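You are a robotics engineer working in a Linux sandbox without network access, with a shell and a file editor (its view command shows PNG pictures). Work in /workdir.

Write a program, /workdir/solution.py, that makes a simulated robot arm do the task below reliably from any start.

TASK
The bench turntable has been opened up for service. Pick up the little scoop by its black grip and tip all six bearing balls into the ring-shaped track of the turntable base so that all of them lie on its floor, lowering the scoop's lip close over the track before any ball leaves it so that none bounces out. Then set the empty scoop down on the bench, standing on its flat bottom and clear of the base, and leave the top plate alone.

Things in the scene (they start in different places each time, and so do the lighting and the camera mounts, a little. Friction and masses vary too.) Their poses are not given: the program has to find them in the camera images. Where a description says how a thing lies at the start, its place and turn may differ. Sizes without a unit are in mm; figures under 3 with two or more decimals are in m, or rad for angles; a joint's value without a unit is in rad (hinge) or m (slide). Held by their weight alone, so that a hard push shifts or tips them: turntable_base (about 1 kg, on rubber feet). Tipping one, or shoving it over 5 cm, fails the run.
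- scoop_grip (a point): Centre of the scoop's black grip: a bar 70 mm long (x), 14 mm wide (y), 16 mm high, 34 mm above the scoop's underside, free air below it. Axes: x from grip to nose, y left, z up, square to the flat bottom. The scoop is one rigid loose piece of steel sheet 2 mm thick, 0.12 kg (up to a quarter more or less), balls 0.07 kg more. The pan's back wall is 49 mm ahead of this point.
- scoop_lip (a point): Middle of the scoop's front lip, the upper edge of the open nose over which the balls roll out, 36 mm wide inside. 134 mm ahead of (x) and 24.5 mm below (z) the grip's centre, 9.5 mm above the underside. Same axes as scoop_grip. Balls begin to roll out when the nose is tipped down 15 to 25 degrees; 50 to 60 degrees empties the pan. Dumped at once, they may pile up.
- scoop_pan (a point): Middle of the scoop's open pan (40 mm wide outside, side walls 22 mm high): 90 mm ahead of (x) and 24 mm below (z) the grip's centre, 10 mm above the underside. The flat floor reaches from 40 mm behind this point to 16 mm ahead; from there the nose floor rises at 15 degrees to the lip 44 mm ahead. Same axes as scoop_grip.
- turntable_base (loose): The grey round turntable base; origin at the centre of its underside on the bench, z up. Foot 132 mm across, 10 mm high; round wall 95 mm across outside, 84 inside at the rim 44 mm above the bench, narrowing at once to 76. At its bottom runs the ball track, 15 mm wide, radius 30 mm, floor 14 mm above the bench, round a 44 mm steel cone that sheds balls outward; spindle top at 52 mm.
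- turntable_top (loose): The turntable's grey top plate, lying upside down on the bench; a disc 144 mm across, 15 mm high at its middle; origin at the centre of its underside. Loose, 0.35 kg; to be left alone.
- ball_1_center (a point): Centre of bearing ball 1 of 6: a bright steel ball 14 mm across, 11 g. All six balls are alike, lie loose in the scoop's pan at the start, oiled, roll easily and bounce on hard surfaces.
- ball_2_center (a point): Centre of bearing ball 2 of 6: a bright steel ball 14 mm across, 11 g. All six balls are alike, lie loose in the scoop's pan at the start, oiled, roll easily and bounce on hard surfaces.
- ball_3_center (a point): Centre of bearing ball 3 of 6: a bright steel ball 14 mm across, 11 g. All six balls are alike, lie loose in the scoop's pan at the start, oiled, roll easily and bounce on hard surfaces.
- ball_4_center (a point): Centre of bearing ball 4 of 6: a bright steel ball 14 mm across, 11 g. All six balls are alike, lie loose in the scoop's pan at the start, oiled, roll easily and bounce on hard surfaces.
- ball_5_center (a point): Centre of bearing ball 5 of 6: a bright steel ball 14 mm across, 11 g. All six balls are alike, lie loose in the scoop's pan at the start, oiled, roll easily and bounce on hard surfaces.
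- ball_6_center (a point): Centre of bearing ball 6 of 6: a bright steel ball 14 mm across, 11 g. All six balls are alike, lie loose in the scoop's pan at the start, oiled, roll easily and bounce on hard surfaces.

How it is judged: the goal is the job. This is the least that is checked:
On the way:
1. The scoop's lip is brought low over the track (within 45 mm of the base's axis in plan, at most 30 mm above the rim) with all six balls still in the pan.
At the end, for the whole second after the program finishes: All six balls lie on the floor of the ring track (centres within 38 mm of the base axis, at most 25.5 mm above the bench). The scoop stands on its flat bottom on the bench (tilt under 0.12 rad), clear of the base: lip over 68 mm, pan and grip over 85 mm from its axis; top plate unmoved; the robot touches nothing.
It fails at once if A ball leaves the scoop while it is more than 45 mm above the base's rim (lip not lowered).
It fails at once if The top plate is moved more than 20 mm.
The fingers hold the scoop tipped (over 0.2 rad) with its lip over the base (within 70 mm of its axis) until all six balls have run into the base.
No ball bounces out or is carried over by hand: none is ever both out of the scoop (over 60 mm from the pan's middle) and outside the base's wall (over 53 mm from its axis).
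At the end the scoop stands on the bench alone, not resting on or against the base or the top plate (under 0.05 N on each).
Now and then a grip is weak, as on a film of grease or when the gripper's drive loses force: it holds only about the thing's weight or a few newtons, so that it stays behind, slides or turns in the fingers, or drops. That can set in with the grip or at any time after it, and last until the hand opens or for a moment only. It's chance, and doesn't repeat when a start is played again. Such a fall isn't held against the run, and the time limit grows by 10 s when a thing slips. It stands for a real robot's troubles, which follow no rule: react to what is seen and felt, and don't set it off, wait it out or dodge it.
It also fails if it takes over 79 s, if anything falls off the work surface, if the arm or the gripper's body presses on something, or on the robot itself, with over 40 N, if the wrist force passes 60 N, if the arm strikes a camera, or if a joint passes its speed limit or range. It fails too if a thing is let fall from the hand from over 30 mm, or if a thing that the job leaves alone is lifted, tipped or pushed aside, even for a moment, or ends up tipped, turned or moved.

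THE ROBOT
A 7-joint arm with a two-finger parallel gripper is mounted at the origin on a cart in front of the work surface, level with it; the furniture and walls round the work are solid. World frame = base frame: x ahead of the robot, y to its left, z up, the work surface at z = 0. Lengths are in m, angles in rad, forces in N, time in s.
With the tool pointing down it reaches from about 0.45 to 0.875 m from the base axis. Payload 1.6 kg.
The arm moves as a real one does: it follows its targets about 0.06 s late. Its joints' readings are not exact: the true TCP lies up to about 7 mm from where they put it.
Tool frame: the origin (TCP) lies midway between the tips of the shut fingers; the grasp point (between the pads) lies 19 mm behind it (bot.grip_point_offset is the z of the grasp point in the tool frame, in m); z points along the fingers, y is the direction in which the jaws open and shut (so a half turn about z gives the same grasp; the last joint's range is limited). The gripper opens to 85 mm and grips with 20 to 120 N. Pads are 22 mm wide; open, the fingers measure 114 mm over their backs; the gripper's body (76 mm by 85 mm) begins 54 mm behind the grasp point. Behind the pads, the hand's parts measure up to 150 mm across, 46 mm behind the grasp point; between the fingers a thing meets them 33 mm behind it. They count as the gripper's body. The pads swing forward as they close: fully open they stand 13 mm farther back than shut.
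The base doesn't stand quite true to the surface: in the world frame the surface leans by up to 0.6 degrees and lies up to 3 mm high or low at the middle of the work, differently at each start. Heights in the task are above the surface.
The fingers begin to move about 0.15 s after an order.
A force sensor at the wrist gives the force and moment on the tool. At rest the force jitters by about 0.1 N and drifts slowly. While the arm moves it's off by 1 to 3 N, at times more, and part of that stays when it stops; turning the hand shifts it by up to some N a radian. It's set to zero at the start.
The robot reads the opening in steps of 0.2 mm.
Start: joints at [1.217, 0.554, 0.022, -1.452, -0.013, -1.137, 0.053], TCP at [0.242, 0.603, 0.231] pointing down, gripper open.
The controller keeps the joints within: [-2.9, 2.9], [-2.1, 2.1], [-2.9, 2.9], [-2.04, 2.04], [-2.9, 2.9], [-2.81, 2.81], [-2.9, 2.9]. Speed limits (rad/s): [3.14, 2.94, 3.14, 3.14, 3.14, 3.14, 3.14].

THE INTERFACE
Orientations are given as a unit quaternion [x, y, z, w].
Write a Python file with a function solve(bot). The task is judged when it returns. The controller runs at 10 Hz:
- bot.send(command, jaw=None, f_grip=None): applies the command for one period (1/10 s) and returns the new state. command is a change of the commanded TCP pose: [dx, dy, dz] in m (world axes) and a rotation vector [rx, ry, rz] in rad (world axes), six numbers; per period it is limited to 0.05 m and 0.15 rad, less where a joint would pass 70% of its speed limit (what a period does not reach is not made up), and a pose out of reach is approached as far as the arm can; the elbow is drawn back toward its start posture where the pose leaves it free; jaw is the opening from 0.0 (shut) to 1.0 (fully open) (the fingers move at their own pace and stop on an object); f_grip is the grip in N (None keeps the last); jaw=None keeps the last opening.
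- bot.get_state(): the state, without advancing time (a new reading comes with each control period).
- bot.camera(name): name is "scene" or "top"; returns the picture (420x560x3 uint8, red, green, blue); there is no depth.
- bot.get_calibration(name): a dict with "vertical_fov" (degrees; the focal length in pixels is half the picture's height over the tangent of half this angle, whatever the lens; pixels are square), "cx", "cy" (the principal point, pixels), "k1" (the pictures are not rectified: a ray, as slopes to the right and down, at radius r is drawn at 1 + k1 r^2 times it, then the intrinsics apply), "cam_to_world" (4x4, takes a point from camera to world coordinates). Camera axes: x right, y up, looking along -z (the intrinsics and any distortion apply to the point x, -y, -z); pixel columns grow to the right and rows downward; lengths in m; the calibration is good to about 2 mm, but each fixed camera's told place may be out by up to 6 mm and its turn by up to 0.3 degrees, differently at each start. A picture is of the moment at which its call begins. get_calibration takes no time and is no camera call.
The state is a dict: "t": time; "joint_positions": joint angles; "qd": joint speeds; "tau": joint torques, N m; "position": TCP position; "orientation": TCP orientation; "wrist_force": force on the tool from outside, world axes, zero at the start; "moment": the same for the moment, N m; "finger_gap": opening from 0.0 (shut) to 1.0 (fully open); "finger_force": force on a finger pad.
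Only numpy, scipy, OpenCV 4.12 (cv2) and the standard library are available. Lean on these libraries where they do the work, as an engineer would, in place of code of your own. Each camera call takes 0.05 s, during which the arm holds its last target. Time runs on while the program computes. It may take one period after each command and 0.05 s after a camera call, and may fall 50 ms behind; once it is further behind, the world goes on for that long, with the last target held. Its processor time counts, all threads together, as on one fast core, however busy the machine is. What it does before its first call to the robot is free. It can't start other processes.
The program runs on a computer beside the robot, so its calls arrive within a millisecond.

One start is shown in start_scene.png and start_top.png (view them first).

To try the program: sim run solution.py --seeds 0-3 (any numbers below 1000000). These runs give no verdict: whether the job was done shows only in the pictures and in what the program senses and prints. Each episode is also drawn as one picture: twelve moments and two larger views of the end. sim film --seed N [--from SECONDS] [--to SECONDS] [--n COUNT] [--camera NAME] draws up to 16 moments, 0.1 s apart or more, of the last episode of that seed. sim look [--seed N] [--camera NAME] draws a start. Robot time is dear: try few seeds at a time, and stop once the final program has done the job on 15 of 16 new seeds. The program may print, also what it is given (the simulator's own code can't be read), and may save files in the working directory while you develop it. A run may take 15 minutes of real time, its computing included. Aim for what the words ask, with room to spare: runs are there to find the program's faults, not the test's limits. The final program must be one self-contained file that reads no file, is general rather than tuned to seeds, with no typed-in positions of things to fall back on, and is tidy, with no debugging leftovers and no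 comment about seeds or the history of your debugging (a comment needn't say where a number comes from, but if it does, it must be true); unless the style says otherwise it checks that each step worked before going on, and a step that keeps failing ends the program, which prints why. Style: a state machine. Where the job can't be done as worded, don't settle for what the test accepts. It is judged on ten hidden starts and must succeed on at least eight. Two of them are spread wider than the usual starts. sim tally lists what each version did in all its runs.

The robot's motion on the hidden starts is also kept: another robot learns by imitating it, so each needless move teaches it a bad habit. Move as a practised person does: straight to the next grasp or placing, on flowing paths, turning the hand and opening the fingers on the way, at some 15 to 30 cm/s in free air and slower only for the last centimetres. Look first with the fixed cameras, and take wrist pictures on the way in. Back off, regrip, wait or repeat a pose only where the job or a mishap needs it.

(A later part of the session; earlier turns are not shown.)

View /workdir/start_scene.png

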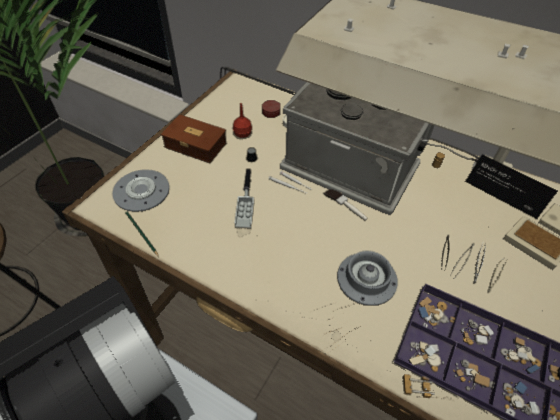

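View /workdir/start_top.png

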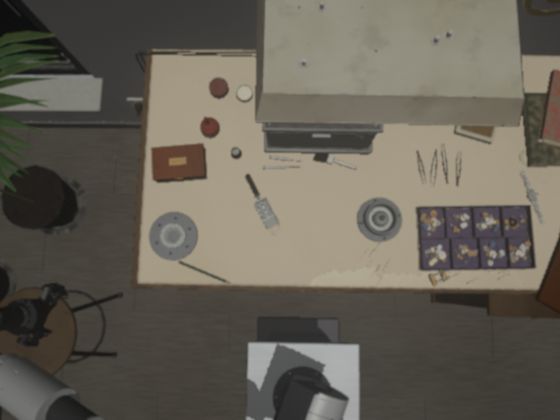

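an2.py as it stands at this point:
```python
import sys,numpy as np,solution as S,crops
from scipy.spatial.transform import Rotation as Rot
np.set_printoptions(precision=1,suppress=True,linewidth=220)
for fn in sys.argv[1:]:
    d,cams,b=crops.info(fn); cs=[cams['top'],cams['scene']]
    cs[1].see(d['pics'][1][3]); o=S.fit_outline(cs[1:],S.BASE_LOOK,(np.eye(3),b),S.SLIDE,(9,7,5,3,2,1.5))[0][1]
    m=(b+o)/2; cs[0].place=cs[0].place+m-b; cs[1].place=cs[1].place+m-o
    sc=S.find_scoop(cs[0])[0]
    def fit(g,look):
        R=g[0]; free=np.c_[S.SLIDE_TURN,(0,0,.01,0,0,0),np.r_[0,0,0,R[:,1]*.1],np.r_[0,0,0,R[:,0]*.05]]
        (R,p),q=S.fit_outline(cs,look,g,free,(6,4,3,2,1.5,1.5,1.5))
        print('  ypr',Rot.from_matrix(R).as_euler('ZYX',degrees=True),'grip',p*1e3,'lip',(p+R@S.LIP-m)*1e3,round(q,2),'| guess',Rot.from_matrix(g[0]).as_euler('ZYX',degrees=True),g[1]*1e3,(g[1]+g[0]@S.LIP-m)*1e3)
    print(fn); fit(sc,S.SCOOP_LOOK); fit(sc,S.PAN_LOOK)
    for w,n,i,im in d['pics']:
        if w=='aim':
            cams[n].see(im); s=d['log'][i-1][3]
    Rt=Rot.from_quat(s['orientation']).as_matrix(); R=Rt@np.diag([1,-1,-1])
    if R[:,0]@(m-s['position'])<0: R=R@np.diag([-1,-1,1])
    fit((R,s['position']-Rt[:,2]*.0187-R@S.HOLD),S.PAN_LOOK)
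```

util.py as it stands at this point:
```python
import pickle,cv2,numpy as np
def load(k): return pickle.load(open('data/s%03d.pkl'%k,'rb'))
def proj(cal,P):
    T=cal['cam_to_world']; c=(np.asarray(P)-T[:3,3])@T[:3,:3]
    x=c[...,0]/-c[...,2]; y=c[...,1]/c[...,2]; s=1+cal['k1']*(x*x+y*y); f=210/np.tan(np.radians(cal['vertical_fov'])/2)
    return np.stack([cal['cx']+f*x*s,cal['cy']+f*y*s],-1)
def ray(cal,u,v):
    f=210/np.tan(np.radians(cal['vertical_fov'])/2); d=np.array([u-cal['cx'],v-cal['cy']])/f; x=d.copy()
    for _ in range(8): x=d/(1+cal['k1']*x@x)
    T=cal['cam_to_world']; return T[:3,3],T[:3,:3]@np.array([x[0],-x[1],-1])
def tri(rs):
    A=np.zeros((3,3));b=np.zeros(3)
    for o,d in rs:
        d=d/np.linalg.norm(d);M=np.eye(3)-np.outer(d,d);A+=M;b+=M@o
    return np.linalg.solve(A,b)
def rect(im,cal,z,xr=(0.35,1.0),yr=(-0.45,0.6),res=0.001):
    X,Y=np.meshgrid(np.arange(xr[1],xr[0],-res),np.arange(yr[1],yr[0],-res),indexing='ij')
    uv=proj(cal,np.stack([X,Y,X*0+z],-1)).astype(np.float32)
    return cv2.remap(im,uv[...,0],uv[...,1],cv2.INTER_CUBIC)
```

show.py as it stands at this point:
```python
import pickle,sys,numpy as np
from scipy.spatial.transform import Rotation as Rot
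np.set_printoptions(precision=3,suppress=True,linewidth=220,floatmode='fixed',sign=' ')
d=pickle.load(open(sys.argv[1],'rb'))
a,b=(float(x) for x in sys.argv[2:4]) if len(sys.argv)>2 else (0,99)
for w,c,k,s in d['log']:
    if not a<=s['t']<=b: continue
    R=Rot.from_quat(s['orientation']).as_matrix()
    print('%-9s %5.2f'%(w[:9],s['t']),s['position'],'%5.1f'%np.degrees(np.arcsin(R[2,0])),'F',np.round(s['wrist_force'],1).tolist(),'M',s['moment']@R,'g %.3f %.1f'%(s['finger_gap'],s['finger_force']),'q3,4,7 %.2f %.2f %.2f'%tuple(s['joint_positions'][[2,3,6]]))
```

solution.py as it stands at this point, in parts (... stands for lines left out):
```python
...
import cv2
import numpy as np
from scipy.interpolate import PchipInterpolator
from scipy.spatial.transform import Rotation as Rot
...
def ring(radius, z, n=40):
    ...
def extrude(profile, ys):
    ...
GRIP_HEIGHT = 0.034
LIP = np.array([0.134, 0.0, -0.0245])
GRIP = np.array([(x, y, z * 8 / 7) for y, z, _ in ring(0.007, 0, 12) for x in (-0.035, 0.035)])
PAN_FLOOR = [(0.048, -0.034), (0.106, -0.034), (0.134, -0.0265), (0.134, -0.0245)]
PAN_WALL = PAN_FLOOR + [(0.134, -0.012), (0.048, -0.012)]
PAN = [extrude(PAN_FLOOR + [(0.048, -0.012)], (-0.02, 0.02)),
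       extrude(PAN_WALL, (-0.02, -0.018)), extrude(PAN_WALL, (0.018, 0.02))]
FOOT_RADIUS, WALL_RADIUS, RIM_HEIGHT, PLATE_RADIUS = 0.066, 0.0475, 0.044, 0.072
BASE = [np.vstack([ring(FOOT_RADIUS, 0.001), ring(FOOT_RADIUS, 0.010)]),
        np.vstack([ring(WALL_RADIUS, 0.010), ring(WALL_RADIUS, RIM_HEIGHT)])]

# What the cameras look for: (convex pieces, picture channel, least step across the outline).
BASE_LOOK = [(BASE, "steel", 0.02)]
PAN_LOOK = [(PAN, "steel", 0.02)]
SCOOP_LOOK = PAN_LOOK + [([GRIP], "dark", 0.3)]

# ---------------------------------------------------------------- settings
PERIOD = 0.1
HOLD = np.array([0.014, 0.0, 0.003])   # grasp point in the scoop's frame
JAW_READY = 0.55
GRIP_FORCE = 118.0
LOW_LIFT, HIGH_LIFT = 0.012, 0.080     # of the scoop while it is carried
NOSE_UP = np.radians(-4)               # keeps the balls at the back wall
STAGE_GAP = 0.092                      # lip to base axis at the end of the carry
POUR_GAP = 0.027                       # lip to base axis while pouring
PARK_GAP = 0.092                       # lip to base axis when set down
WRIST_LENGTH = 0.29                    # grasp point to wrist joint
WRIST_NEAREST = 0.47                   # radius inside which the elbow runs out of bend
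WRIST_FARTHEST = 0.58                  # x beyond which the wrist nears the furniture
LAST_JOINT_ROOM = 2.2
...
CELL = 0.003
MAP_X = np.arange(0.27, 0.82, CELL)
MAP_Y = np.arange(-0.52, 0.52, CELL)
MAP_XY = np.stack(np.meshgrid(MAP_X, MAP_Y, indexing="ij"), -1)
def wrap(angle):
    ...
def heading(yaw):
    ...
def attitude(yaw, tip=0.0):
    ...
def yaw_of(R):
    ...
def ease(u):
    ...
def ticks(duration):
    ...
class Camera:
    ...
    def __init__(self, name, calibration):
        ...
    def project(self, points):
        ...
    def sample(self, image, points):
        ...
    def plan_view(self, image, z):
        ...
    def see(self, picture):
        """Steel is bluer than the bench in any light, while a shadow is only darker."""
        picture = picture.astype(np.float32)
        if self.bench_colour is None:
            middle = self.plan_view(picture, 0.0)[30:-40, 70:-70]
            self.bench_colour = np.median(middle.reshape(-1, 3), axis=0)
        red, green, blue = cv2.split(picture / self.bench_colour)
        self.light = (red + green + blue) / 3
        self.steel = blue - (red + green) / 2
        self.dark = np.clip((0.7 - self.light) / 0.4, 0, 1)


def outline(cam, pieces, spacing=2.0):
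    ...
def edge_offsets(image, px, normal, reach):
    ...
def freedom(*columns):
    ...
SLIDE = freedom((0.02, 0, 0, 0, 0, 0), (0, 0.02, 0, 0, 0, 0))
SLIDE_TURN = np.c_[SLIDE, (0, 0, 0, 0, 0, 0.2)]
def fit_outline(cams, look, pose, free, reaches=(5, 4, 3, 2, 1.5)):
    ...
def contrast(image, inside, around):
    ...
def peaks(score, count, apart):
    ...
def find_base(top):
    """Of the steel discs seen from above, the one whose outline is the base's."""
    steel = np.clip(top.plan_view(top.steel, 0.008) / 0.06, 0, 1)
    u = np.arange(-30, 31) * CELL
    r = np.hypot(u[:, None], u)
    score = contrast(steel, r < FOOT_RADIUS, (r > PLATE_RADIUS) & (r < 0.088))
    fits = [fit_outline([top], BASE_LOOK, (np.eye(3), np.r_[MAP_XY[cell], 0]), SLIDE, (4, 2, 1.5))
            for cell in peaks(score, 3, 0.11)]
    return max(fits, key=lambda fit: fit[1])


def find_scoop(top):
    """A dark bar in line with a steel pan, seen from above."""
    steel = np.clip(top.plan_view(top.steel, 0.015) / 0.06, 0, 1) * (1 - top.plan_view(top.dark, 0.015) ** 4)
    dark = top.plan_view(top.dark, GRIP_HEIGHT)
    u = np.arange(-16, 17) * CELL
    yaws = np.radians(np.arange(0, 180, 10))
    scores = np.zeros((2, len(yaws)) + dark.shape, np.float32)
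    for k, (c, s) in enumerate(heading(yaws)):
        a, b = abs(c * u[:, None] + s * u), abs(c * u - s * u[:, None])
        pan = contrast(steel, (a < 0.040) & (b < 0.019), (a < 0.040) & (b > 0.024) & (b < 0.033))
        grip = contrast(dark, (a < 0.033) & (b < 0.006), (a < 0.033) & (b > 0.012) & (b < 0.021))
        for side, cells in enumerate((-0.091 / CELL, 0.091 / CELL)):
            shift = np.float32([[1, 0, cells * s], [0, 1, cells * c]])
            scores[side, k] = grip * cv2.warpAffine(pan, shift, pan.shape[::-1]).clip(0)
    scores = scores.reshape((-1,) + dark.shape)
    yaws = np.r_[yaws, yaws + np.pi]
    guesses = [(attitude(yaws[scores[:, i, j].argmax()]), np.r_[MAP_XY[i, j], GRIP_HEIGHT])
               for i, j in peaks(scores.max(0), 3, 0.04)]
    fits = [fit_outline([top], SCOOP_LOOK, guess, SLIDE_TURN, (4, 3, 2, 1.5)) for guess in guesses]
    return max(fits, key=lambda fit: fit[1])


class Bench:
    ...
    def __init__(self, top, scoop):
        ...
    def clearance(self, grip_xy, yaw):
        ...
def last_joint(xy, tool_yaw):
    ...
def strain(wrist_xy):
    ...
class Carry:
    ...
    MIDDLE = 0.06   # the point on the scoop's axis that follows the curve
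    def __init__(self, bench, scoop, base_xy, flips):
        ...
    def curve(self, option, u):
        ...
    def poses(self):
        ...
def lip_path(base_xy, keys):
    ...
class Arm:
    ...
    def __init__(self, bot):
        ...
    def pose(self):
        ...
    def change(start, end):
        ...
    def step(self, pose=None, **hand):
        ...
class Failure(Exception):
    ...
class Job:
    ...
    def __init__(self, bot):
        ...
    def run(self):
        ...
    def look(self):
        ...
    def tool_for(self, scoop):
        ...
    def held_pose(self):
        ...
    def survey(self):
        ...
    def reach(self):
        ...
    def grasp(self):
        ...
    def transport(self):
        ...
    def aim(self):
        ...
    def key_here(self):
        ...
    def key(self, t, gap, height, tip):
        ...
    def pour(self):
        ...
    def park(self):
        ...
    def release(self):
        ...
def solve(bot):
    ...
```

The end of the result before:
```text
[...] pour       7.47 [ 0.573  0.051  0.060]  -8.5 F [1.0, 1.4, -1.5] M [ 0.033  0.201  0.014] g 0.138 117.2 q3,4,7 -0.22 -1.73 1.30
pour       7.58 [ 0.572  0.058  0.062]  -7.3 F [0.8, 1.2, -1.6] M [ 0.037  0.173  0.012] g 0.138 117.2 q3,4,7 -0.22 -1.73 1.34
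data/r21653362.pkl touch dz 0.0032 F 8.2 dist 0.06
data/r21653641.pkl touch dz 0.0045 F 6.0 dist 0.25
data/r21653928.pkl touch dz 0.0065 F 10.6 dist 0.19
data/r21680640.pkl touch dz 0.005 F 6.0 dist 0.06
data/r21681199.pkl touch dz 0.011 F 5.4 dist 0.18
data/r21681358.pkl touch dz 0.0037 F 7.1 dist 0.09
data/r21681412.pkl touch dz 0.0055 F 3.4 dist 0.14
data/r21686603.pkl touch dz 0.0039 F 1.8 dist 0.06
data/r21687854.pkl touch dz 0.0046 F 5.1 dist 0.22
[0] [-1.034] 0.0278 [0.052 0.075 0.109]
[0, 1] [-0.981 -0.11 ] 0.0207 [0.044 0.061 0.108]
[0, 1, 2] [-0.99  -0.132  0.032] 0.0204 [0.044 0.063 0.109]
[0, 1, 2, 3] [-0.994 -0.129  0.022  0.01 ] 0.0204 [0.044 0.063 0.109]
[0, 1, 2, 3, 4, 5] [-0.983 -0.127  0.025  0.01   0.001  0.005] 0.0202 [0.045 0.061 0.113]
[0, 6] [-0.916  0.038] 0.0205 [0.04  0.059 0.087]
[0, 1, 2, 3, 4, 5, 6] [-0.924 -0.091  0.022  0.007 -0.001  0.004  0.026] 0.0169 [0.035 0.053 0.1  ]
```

```bash
cd /workdir; cat > an2.py <<'E'
import sys,numpy as np,solution as S,crops,cv2
from scipy.spatial.transform import Rotation as Rot
np.set_printoptions(precision=1,suppress=True,linewidth=220)
T=[]
def blobs(cam,pose):
    R,p=pose
    g=np.stack(np.meshgrid(np.arange(0.040,0.125,.001),np.arange(-.03,.0305,.001),[-0.023],indexing='ij'),-1)[:,:,0]
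    im=cam.sample(np.log(cam.light+.05),g@R.T+p); b=cv2.GaussianBlur(im,(0,0),2.5)
    ring=[np.roll(b,(int(round(7.5*np.cos(a))),int(round(7.5*np.sin(a)))),(0,1)) for a in np.arange(12)*np.pi/6]
    ring=np.array(ring); r=(b-(ring[:6]+ring[6:])/2).min(0)
    T.append(np.uint8(np.clip(np.hstack([(im+1.2)*180,r*1500]),0,255)))
    return r[14:66,18:43].max()
for fn in sys.argv[1:]:
    d,cams,b=crops.info(fn); cs=[cams['top'],cams['scene']]
    cs[1].see(d['pics'][1][3]); o=S.fit_outline(cs[1:],S.BASE_LOOK,(np.eye(3),b),S.SLIDE,(9,7,5,3,2,1.5))[0][1]
    m=(b+o)/2; cs[0].place=cs[0].place+m-b; cs[1].place=cs[1].place+m-o
    sc=S.find_scoop(cs[0])[0]
    R=sc[0]; free=np.c_[S.SLIDE,np.r_[np.cross(R[:,1]*.1,-R@S.HOLD),R[:,1]*.1]]
    sc=S.fit_outline(cs,S.SCOOP_LOOK,sc,S.SLIDE_TURN)[0]
    (R2,p2),q=S.fit_outline(cs[1:],S.PAN_LOOK,sc,free); out=['start %.1f'%np.degrees(-np.arcsin(R2[2,0]))]
    for w,n,i,im in d['pics']:
        if w=='aim':
            cams[n].see(im); s=d['log'][i-1][3]
    Rt=Rot.from_quat(s['orientation']).as_matrix(); R=Rt@np.diag([1,-1,-1])
    if R[:,0]@(m-s['position'])<0: R=R@np.diag([-1,-1,1])
    g=(R,s['position']-Rt[:,2]*.0187-R@S.HOLD)
    free=np.c_[S.SLIDE,np.r_[np.cross(R[:,1]*.1,-R@S.HOLD),R[:,1]*.1]]
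    for c in (cs[1:],cs):
        (R2,p2),q=S.fit_outline(c,S.PAN_LOOK,g,free,(7,5,3,2,1.5))
        out+=['%.1f'%np.degrees(np.arcsin(R[2,0])-np.arcsin(R2[2,0])),(p2+R2@S.LIP-g[1]-R@S.LIP)*1e3,round(q,2)]
        if len(c)==1: seen=R2,p2
    out+=['%.3f'%blobs(c,seen) for c in cs]
    for w,n,i,im in d['pics']:
        if w=='end': cams[n].see(im)
    y=S.yaw_of(R); g=(S.attitude(y),np.r_[m[:2]-.226*S.heading(y),.034])
    e,q=S.fit_outline(cs[1:],S.SCOOP_LOOK,g,S.SLIDE_TURN)
    out+=['end',round(q,2),(e[1]-g[1])*1e3]+['%.3f'%blobs(c,e) for c in cs]
    print(fn[-12:-4],*out)
im=np.hstack([np.vstack(T[i:i+4]) for i in range(0,len(T),4)]); cv2.imwrite('t.png',cv2.resize(im,None,fx=1.7,fy=1.7))
E
python3 an2.py data/r*.pkl
```

View /workdir/t.png

```text
21653362 start 4.9 4.7 [14.9  2.1 -9.9] 0.69 3.1 [ 2.  -0.3 -6.6] 0.88 0.074 0.197 end 0.9 [-2.1 -1.5  0. ] 0.063 0.155
21653641 start 2.7 -0.3 [-6.1 -1.1  0.6] 0.98 1.4 [-4.3 -0.3 -3.1] 0.98 0.080 0.260 end 0.95 [-0.2 -0.1  0. ] 0.053 0.146
21653928 start 2.1 -1.5 [-2.  -3.9  3.1] 0.86 2.6 [ 2.1  0.2 -5.6] 0.65 0.003 0.286 end 0.95 [-2.1  0.3  0. ] 0.003 0.195
21680640 start 7.9 0.1 [-4.4 -3.5 -0.3] 0.96 1.9 [-2.8 -2.3 -4. ] 0.97 0.091 0.274 end 0.8 [-0.5  0.4  0. ] 0.061 0.216
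21681199 start 8.4 -1.4 [-5.5 -2.6  3. ] 0.94 0.2 [-4.  -0.9 -0.3] 0.56 0.004 0.214 end 0.96 [-2.4 -4.2  0. ] 0.097 0.172
21681358 start 1.8 -0.2 [-3.2  9.3  0.5] 0.95 2.4 [-0.6 11.  -5.1] 0.97 0.076 0.359 end 0.98 [-1.1  1.5  0. ] 0.060 0.250
21681412 start 6.5 -0.8 [-3.6 11.2  1.8] 0.95 -0.6 [-3.4 11.5  1.2] 0.57 0.003 0.108 end 0.98 [ 0.3 -1.5  0. ] 0.003 0.119
21686603 start 11.3 5.1 [  9.8  11.5 -10.8] 0.56 0.2 [-4.6  8.6 -0.5] 0.88 0.120 0.268 end 0.68 [1.2 1.3 0. ] 0.084 0.211
21687854 start 8.9 1.1 [-1.4 -2.  -2.4] 0.85 2.4 [ 0.  -1.1 -5. ] 0.81 0.137 0.281 end 0.99 [ 0.1 -1.4  0. ] 0.126 0.203
```

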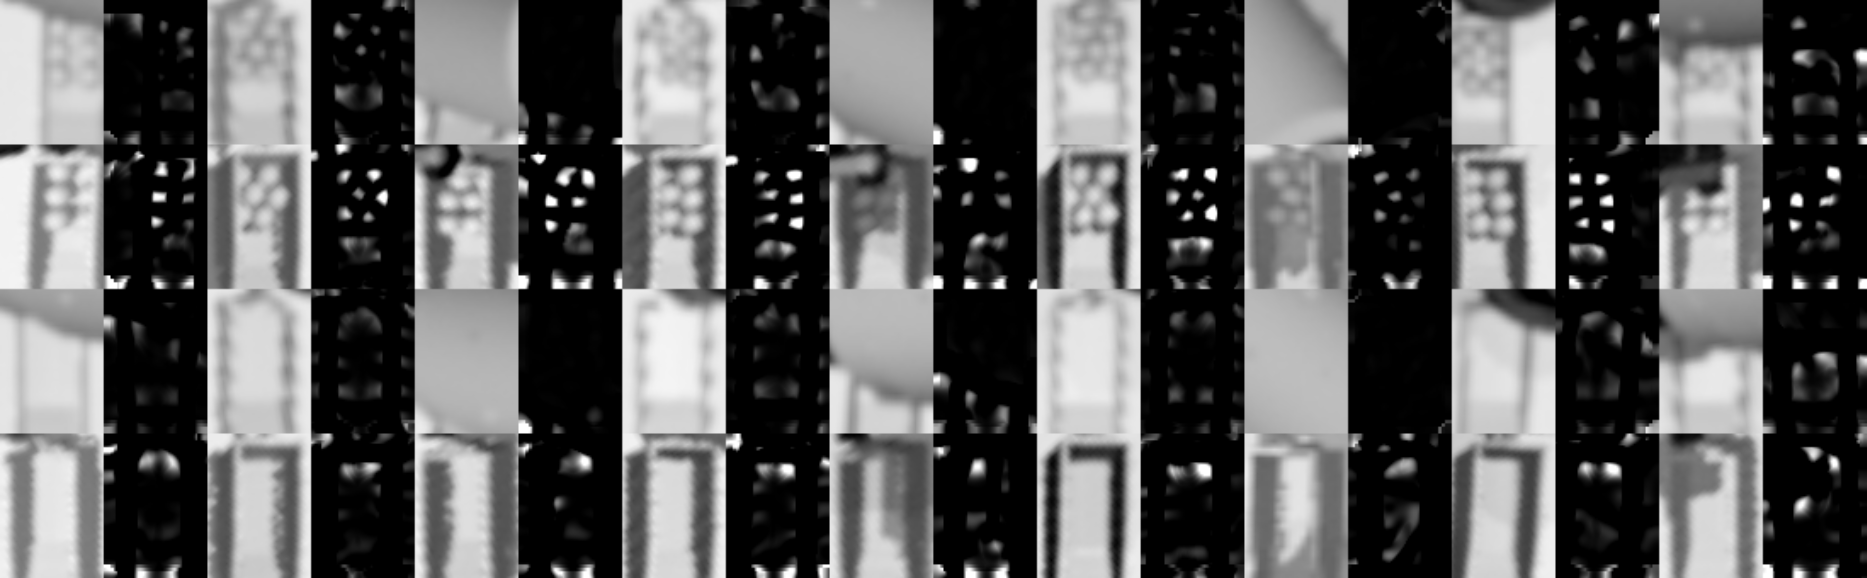

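```bash
cd /workdir; cat > an4.py <<'E'
from util import load
import solution as S, numpy as np, cv2
np.set_printoptions(precision=1,suppress=True,linewidth=220)
rng=np.random.default_rng(0)
D=[]
for k in range(24):
    d=load(k); cs=[S.Camera(n,d[n+'_cal']) for n in ('top','scene')]
    for c in cs: c.see(d[c.name][0]); c.raw=c.steel.copy()
    D.append((cs,S.find_base(cs[0])[0],S.find_scoop(cs[0])[0]))
def var(c,v):
    r=c.raw
    if v==0: return r
    if v==1: return np.clip(r,0,None)/(c.light+.1)
    if v==2: return np.clip(r,0,.06)
    if v==3: return np.clip(r/(c.light+.1),0,.12)
    if v==4: return np.clip(r/(c.light+.1),0,.08)
    if v==5: return np.clip(r/(c.light+.02),0,.16)
T=[]
for v in range(6):
    E=[]
    for k,(cs,b,sc) in enumerate(D):
        for c in cs: c.steel=np.float32(var(c,v))
        if k in (6,7,8,15): u=cs[1].project(sc[1]+sc[0][:,0]*.07).astype(int); T.append(np.uint8(np.clip(cs[1].steel[u[1]-35:u[1]+35,u[0]-45:u[0]+45]*1200,0,255)))
        b1=S.fit_outline(cs[:1],S.BASE_LOOK,b,S.SLIDE)[0]; b2=S.fit_outline(cs[1:],S.BASE_LOOK,b,S.SLIDE,(9,7,5,3,2,1.5))[0]
        ref=S.fit_outline(cs[1:],S.SCOOP_LOOK[1:],(sc[0],sc[1]+b2[1]-b1[1]),S.SLIDE)[0]
        R=sc[0]; free=np.c_[S.SLIDE,np.r_[np.cross(R[:,1]*.1,-R@S.HOLD),R[:,1]*.1]]
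        for _ in range(3):
            (R2,p2),q=S.fit_outline(cs[1:],S.PAN_LOOK,(R,ref[1]+np.r_[rng.normal(0,.006,2),0]),S.SLIDE,(7,5,3,2,1.5))
            (R3,p3),q3=S.fit_outline(cs[1:],S.PAN_LOOK,(R2,p2),free,(3,2,1.5))
            E.append([*(p2-ref[1])[:2]*1e3,q*100,np.degrees(-np.arcsin(R3[2,0]))])
    E=np.array(E); print(v,'mean',E.mean(0),'sd',E.std(0),'min',E.min(0),'max',E.max(0))
cv2.imwrite('t.png',cv2.resize(np.hstack([np.vstack(T[i:i+4]) for i in range(0,24,4)]),None,fx=3,fy=3))
E
python3 an4.py
```

View /workdir/t.png

```text
0 mean [ 3.2  2.  76.   4.1] sd [ 3.8  3.5 24.6  3.8] min [-1.5 -1.5 25.3 -1.4] max [ 13.9  12.2 100.   11. ]
1 mean [ 0.8  0.5 92.2  2.3] sd [ 1.6  1.3 14.5  2. ] min [-1.6 -1.6 24.1 -1.2] max [ 5.6  3.2 98.9  9.1]
2 mean [ 1.2  0.9 88.6  2. ] sd [ 2.7  2.3 14.4  2.3] min [-1.5 -1.5 27.8 -1. ] max [12.3 10.6 98.7  9.5]
3 mean [ 0.7  0.5 91.9  2.2] sd [ 1.6  1.3 14.4  2. ] min [-1.6 -1.6 24.1 -1.5] max [ 5.7  3.1 98.8  8.8]
4 mean [ 0.3  0.3 93.   1.7] sd [1.3 1.2 5.7 1.6] min [-1.8 -1.7 67.9 -1.2] max [  2.9   2.9 100.    6.2]
5 mean [ 0.6  0.4 93.1  2.3] sd [ 1.4  1.3 10.3  1.9] min [-1.7 -1.6 29.1 -1.3] max [ 4.8  3.1 98.8  9. ]
```

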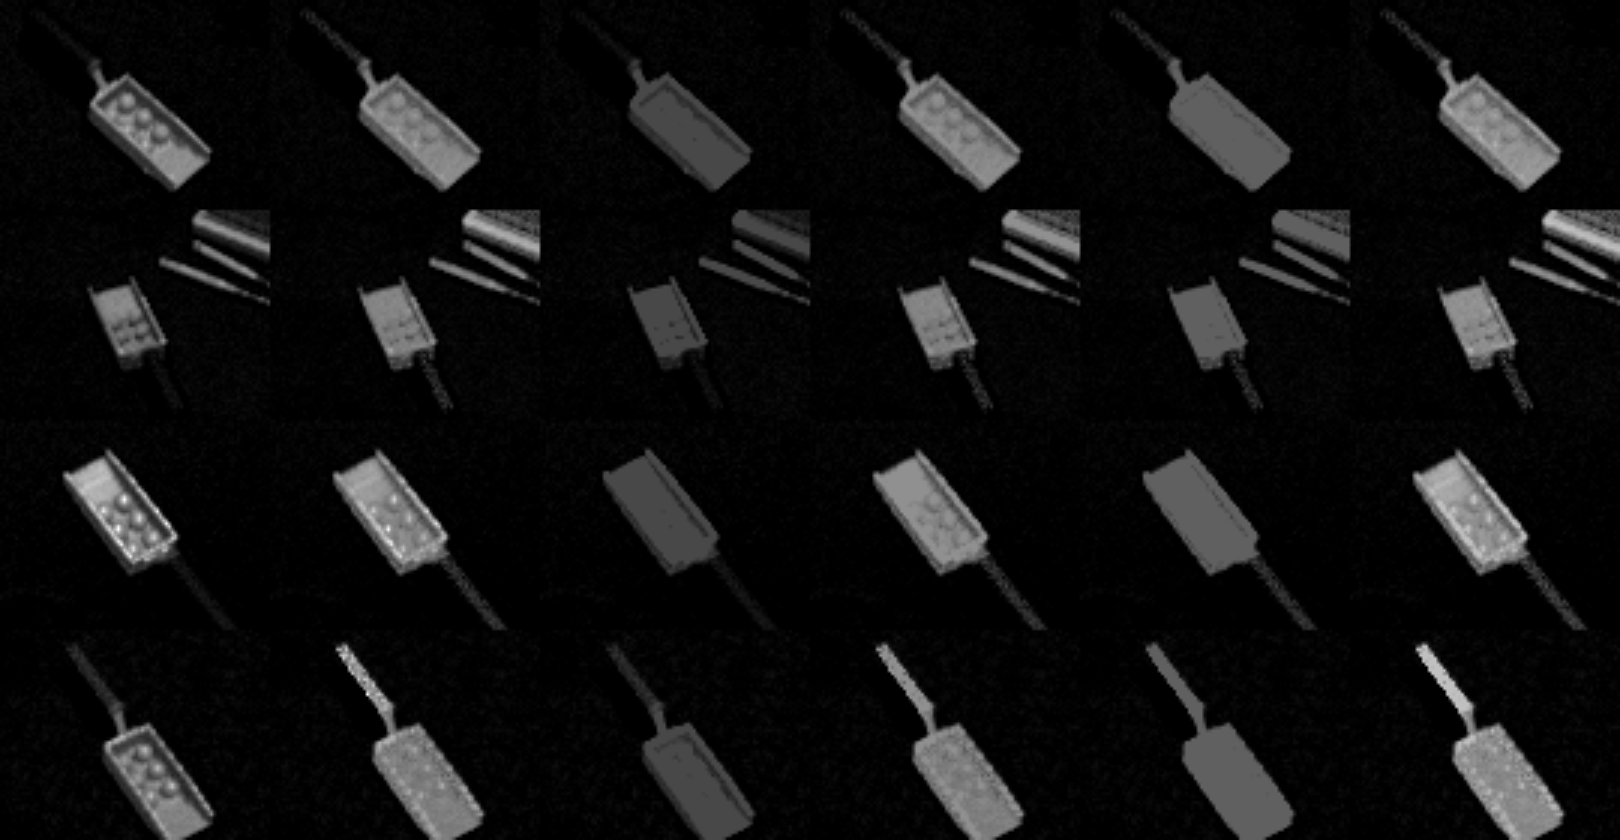

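```bash
cd /workdir; python3 - <<'E'
s=open('solution.py').read()
s=s.replace("""        self.steel = blue - (red + green) / 2
""","""        self.tint = blue - (red + green) / 2
        self.steel = np.clip(self.tint / (self.light + 0.1) / 0.08, 0, 1)
""").replace('"steel", 0.02','"steel", 0.3').replace("np.clip(top.plan_view(top.steel, 0.008) / 0.06, 0, 1)","top.plan_view(top.steel, 0.008)").replace("np.clip(top.plan_view(top.steel, 0.015) / 0.06, 0, 1)","top.plan_view(top.steel, 0.015)")
open('solution.py','w').write(s)
E
cat > an5.py <<'E'
import pickle,sys,numpy as np,cv2,crops,solution as S
from scipy.spatial.transform import Rotation as Rot
np.set_printoptions(precision=2,suppress=True,linewidth=220)
def balls(cam,pts):
    L=np.log(cv2.GaussianBlur(cam.light,(0,0),.6)+.05)
    view=pts.mean(0)-cam.place; view/=np.linalg.norm(view); a=np.cross(view,[1,0,0]);a/=np.linalg.norm(a);b=np.cross(view,a)
    off=np.vstack([[0,0,0],S.ring(.0075,0,12)[:,:2]@np.array([a,b])])
    v=cam.sample(L,pts[:,None]+off); r=v[:,0]-np.sort(v[:,1:],1)[:,-3]
    out=[]
    for _ in range(6):
        k=r.argmax(); out.append(r[k]); r[np.linalg.norm(pts-pts[k],axis=1)<.011]=-1
    return np.array(out)
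G=np.array([(x,y,-.023) for x in np.arange(.056,.106,.001) for y in np.arange(-.012,.0121,.001)])
TR=np.vstack([S.ring(r,.023,150) for r in (.028,.03,.032)])
for fn in sys.argv[1:]:
    d,cams,b=crops.info(fn);L=d['log']; St=[l[3] for l in L]; W=np.array([l[0] for l in L]); C=np.array([l[1] for l in L])
    R=Rot.from_quat([s['orientation'] for s in St]).as_matrix(); M=np.array([s['moment'] for s in St]); F=np.array([s['wrist_force'] for s in St]); z=R[:,:,2]
    A=np.diff(C[:,:3]-np.cross(C[:,3:],z*.12),axis=0,prepend=0)/.01
    sg=np.sign(R[np.abs(R[:,2,0]).argmax(),2,0])
    load=sg*np.einsum('ni,ni->n',M+.101*np.cross(z,A+(0,0,9.81)),R[:,:,1])
    h=(load/.115-F[:,2]/1.1)/2
    g=np.where(W=='grasp')[0][0]; zero=np.median(h[g-3:g+2]); k=np.r_[np.where(W=='transport')[0][3:],np.where(W=='pour')[0][:12]]
    H=[zero+1.25]*6+list(h[k]); drop=[np.median(H[i-7:i-1])-max(H[i-1:i+1]) for i in range(7,len(H))]
    print(fn[-12:-4],'lift %.2f'%(np.median(h[k[:4]])-zero),'maxdrop %.2f'%max(drop),np.argmax(drop),len(drop))
    c=cams['scene']; c.see(d['pics'][1][3]); o=S.fit_outline([c],S.BASE_LOOK,(np.eye(3),b),S.SLIDE,(9,7,5,3,2,1.5))[0][1]
    for w,n,i,im in d['pics']:
        if n=='scene' and w in('aim','end'):
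            c.see(im); j=np.where(W=='aim')[0][0]; Rs=R[j]@np.diag([sg,-sg,-1]); y=S.yaw_of(Rs)
            gs=(S.attitude(y,-.04),np.r_[o[:2]-.226*S.heading(y),.046]) if w=='aim' else (S.attitude(y),np.r_[o[:2]-.226*S.heading(y),.034])
            (R2,p2),q=S.fit_outline([c],S.PAN_LOOK,gs,S.SLIDE,(7,5,3,2,1.5))
            free=np.c_[S.SLIDE,np.r_[np.cross(R2[:,1]*.1,-R2@S.HOLD),R2[:,1]*.1]]
            R3=S.fit_outline([c],S.PAN_LOOK,(R2,p2),free,(3,2,1.5))[0][0]
            print('   ',w,'%.2f'%q,'pitch %.1f'%np.degrees(np.arcsin(R2[2,0])-np.arcsin(R3[2,0])),balls(c,G@R2.T+p2),'track',balls(c,TR+o))
E
python3 an5.py data/r*.pkl
```

```text
21653362 lift 1.26 maxdrop 0.23 7 21
    aim 0.00 pitch 0.0 [0. 0. 0. 0. 0. 0.] track [0.17 0.15 0.14 0.13 0.12 0.11]
    end 0.00 pitch 0.0 [0. 0. 0. 0. 0. 0.] track [0.33 0.32 0.22 0.19 0.17 0.16]
21653641 lift 1.30 maxdrop 0.20 8 30
    aim 0.02 pitch -0.0 [0. 0. 0. 0. 0. 0.] track [0.25 0.21 0.16 0.15 0.14 0.14]
    end 0.00 pitch 0.0 [0. 0. 0. 0. 0. 0.] track [0.4  0.39 0.33 0.32 0.27 0.25]
21653928 lift 1.48 maxdrop 0.21 5 27
    aim 0.12 pitch -16.2 [ 0.08  0.04  0.02 -0.   -0.   -0.01] track [0.28 0.25 0.22 0.19 0.17 0.14]
    end 0.31 pitch -10.3 [ 0.01  0.01  0.01  0.    0.   -0.  ] track [0.44 0.35 0.3  0.25 0.24 0.22]
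21680640 lift 0.75 maxdrop 0.56 0 27
    aim 0.00 pitch 0.0 [0. 0. 0. 0. 0. 0.] track [0.26 0.19 0.16 0.16 0.16 0.12]
    end 0.00 pitch 0.0 [0. 0. 0. 0. 0. 0.] track [0.37 0.36 0.3  0.29 0.29 0.21]
21681199 lift 1.21 maxdrop 0.27 9 27
    aim 0.03 pitch -0.1 [0. 0. 0. 0. 0. 0.] track [0.18 0.17 0.14 0.14 0.12 0.12]
    end 0.23 pitch 0.4 [0.04 0.02 0.02 0.01 0.01 0.01] track [0.41 0.27 0.23 0.21 0.17 0.17]
21681358 lift 0.98 maxdrop 0.48 16 36
    aim 0.05 pitch -1.0 [0. 0. 0. 0. 0. 0.] track [0.26 0.26 0.21 0.19 0.18 0.15]
    end 0.02 pitch 0.0 [0. 0. 0. 0. 0. 0.] track [0.42 0.36 0.36 0.35 0.35 0.33]
21681412 lift 1.09 maxdrop 0.29 8 36
    aim 0.07 pitch 0.2 [0. 0. 0. 0. 0. 0.] track [0.18 0.18 0.17 0.15 0.14 0.12]
    end 0.07 pitch 0.6 [0.01 0.01 0.   0.   0.   0.  ] track [0.37 0.33 0.32 0.32 0.25 0.16]
21686603 lift 1.04 maxdrop 0.29 35 37
    aim 0.15 pitch 3.4 [0. 0. 0. 0. 0. 0.] track [0.22 0.15 0.14 0.14 0.13 0.13]
    end 0.17 pitch 0.8 [0. 0. 0. 0. 0. 0.] track [0.4  0.38 0.35 0.32 0.29 0.27]
21687854 lift 1.05 maxdrop 0.26 0 28
    aim 0.12 pitch -12.4 [0. 0. 0. 0. 0. 0.] track [0.19 0.16 0.14 0.14 0.12 0.11]
    end 0.10 pitch -13.3 [ 0.  0.  0.  0.  0. -0.] track [0.34 0.29 0.29 0.25 0.21 0.19]
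```

```bash
cd /workdir; sed -i 's/np.diag(\[sg,-sg,-1\])/np.diag([-sg,sg,-1])/' an5.py; python3 an5.py data/r*.pkl | cut -c1-72 | grep -v lift; python3 show.py data/r21680640.pkl 2.6 4.6
```

```text
    aim 0.96 pitch -2.2 [0.31 0.27 0.24 0.2  0.19 0.08] track [0.17 0.15
    end 0.93 pitch -0.6 [ 0.02  0.02  0.01  0.    0.   -0.01] track [0.3
    aim 0.98 pitch -1.2 [0.28 0.28 0.25 0.22 0.2  0.17] track [0.25 0.21
    end 0.96 pitch 1.7 [0.02 0.01 0.01 0.01 0.   0.  ] track [0.4  0.39 
    aim 0.91 pitch -3.5 [0.34 0.28 0.25 0.23 0.21 0.08] track [0.28 0.25
    end 0.96 pitch 0.3 [ 0.05  0.05  0.01  0.01 -0.03 -0.05] track [0.44
    aim 0.94 pitch -0.2 [0.35 0.33 0.3  0.27 0.23 0.21] track [0.26 0.19
    end 0.94 pitch 2.0 [ 0.02  0.02  0.01  0.01  0.   -0.  ] track [0.37
    aim 0.83 pitch -2.2 [0.2  0.17 0.14 0.08 0.08 0.01] track [0.18 0.17
    end 0.96 pitch 1.2 [ 0.32  0.15  0.09  0.02  0.02 -0.02] track [0.41
    aim 0.95 pitch -1.6 [0.41 0.31 0.26 0.24 0.21 0.18] track [0.26 0.26
    end 0.93 pitch 1.6 [ 0.01  0.01  0.    0.   -0.   -0.01] track [0.42
    aim 0.95 pitch -2.1 [0.18 0.17 0.14 0.14 0.1  0.08] track [0.18 0.18
    end 0.94 pitch 1.2 [ 0.11  0.1   0.05  0.02 -0.07 -0.16] track [0.37
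    aim 0.91 pitch 1.4 [0.4  0.32 0.29 0.26 0.24 0.23] track [0.22 0.15 
    end 0.93 pitch 2.3 [ 0.04  0.02  0.02  0.02  0.01 -0.01] track [0.4 
    aim 0.88 pitch 0.6 [0.5  0.33 0.25 0.24 0.05 0.03] track [0.19 0.16 
    end 0.99 pitch 1.7 [0.2  0.09 0.04 0.02 0.01 0.01] track [0.34 0.29 
reach      2.60 [ 0.487  0.142  0.048]   0.1 F [0.0, -0.3, -1.0] M [-0.003 -0.003  0.003] g 0.549 0.0 q3,4,7 -0.31 -1.91 0.45
reach      2.70 [ 0.487  0.143  0.037]   0.1 F [0.1, -0.3, -1.1] M [-0.008 -0.000  0.006] g 0.549 0.0 q3,4,7 -0.30 -1.91 0.44
reach      2.80 [ 0.486  0.143  0.028]   0.0 F [0.0, -0.9, -0.6] M [-0.015  0.000  0.008] g 0.549 0.0 q3,4,7 -0.29 -1.92 0.43
reach      2.90 [ 0.486  0.143  0.022]   0.0 F [-0.2, -0.5, -0.7] M [-0.009  0.014 -0.005] g 0.549 0.0 q3,4,7 -0.29 -1.92 0.43
reach      3.00 [ 0.486  0.143  0.019]   0.0 F [-0.2, -0.5, -0.6] M [-0.012 -0.005  0.004] g 0.549 0.0 q3,4,7 -0.28 -1.92 0.43
grasp      3.10 [ 0.486  0.144  0.019]   0.1 F [0.1, -0.6, -0.2] M [-0.005  0.007  0.004] g 0.549 0.0 q3,4,7 -0.28 -1.92 0.43
grasp      3.20 [ 0.486  0.144  0.019]   0.1 F [0.2, -0.4, -0.3] M [-0.016  0.011  0.006] g 0.481 0.0 q3,4,7 -0.28 -1.92 0.43
grasp      3.30 [ 0.486  0.144  0.019]   0.1 F [0.1, -0.5, -0.4] M [-0.013  0.007  0.000] g 0.306 0.0 q3,4,7 -0.28 -1.92 0.43
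grasp      3.40 [ 0.486  0.144  0.019]   0.0 F [-2.7, 0.7, 6.4] M [ 0.118 -0.273 -0.031] g 0.143 87.3 q3,4,7 -0.28 -1.92 0.43
grasp      3.50 [ 0.486  0.144  0.019]   0.1 F [-1.0, 0.2, 6.7] M [ 0.126  0.008 -0.018] g 0.135 115.3 q3,4,7 -0.28 -1.92 0.43
grasp      3.60 [ 0.486  0.144  0.019]   0.1 F [-1.2, 0.3, 6.8] M [ 0.144 -0.004 -0.029] g 0.135 115.3 q3,4,7 -0.28 -1.92 0.43
transport  3.70 [ 0.486  0.144  0.019]   0.1 F [-0.4, -1.4, 3.0] M [-0.172  0.126  0.046] g 0.135 115.2 q3,4,7 -0.28 -1.92 0.43
transport  3.80 [ 0.486  0.144  0.020]   0.7 F [0.1, -0.1, -2.3] M [-0.002 -0.114  0.005] g 0.135 115.2 q3,4,7 -0.29 -1.92 0.43
transport  3.90 [ 0.486  0.143  0.024]   1.7 F [0.2, -0.6, -1.8] M [-0.036 -0.103  0.014] g 0.135 115.3 q3,4,7 -0.30 -1.93 0.44
transport  4.00 [ 0.487  0.143  0.028]   2.9 F [0.1, -0.7, -1.4] M [-0.012 -0.123  0.011] g 0.135 115.3 q3,4,7 -0.32 -1.94 0.46
transport  4.10 [ 0.487  0.143  0.031]   3.8 F [-0.3, -0.4, -1.3] M [ 0.001 -0.156  0.001] g 0.135 115.4 q3,4,7 -0.33 -1.95 0.48
transport  4.20 [ 0.488  0.142  0.033]   4.1 F [0.6, -0.2, -1.6] M [ 0.021 -0.170 -0.005] g 0.135 115.3 q3,4,7 -0.35 -1.94 0.50
transport  4.30 [ 0.489  0.140  0.033]   4.1 F [0.1, -0.4, -1.6] M [-0.011 -0.160  0.001] g 0.135 115.3 q3,4,7 -0.36 -1.94 0.55
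transport  4.40 [ 0.490  0.138  0.033]   4.1 F [0.1, -0.5, -1.7] M [-0.025 -0.150  0.014] g 0.135 115.3 q3,4,7 -0.38 -1.93 0.60
transport  4.50 [ 0.492  0.135  0.032]   4.1 F [-0.4, -0.2, -1.9] M [-0.015 -0.146  0.010] g 0.135 115.4 q3,4,7 -0.41 -1.92 0.66
transport  4.60 [ 0.495  0.132  0.032]   4.1 F [-0.2, -0.2, -1.5] M [-0.003 -0.153 -0.005] g 0.135 115.4 q3,4,7 -0.43 -1.90 0.73
```

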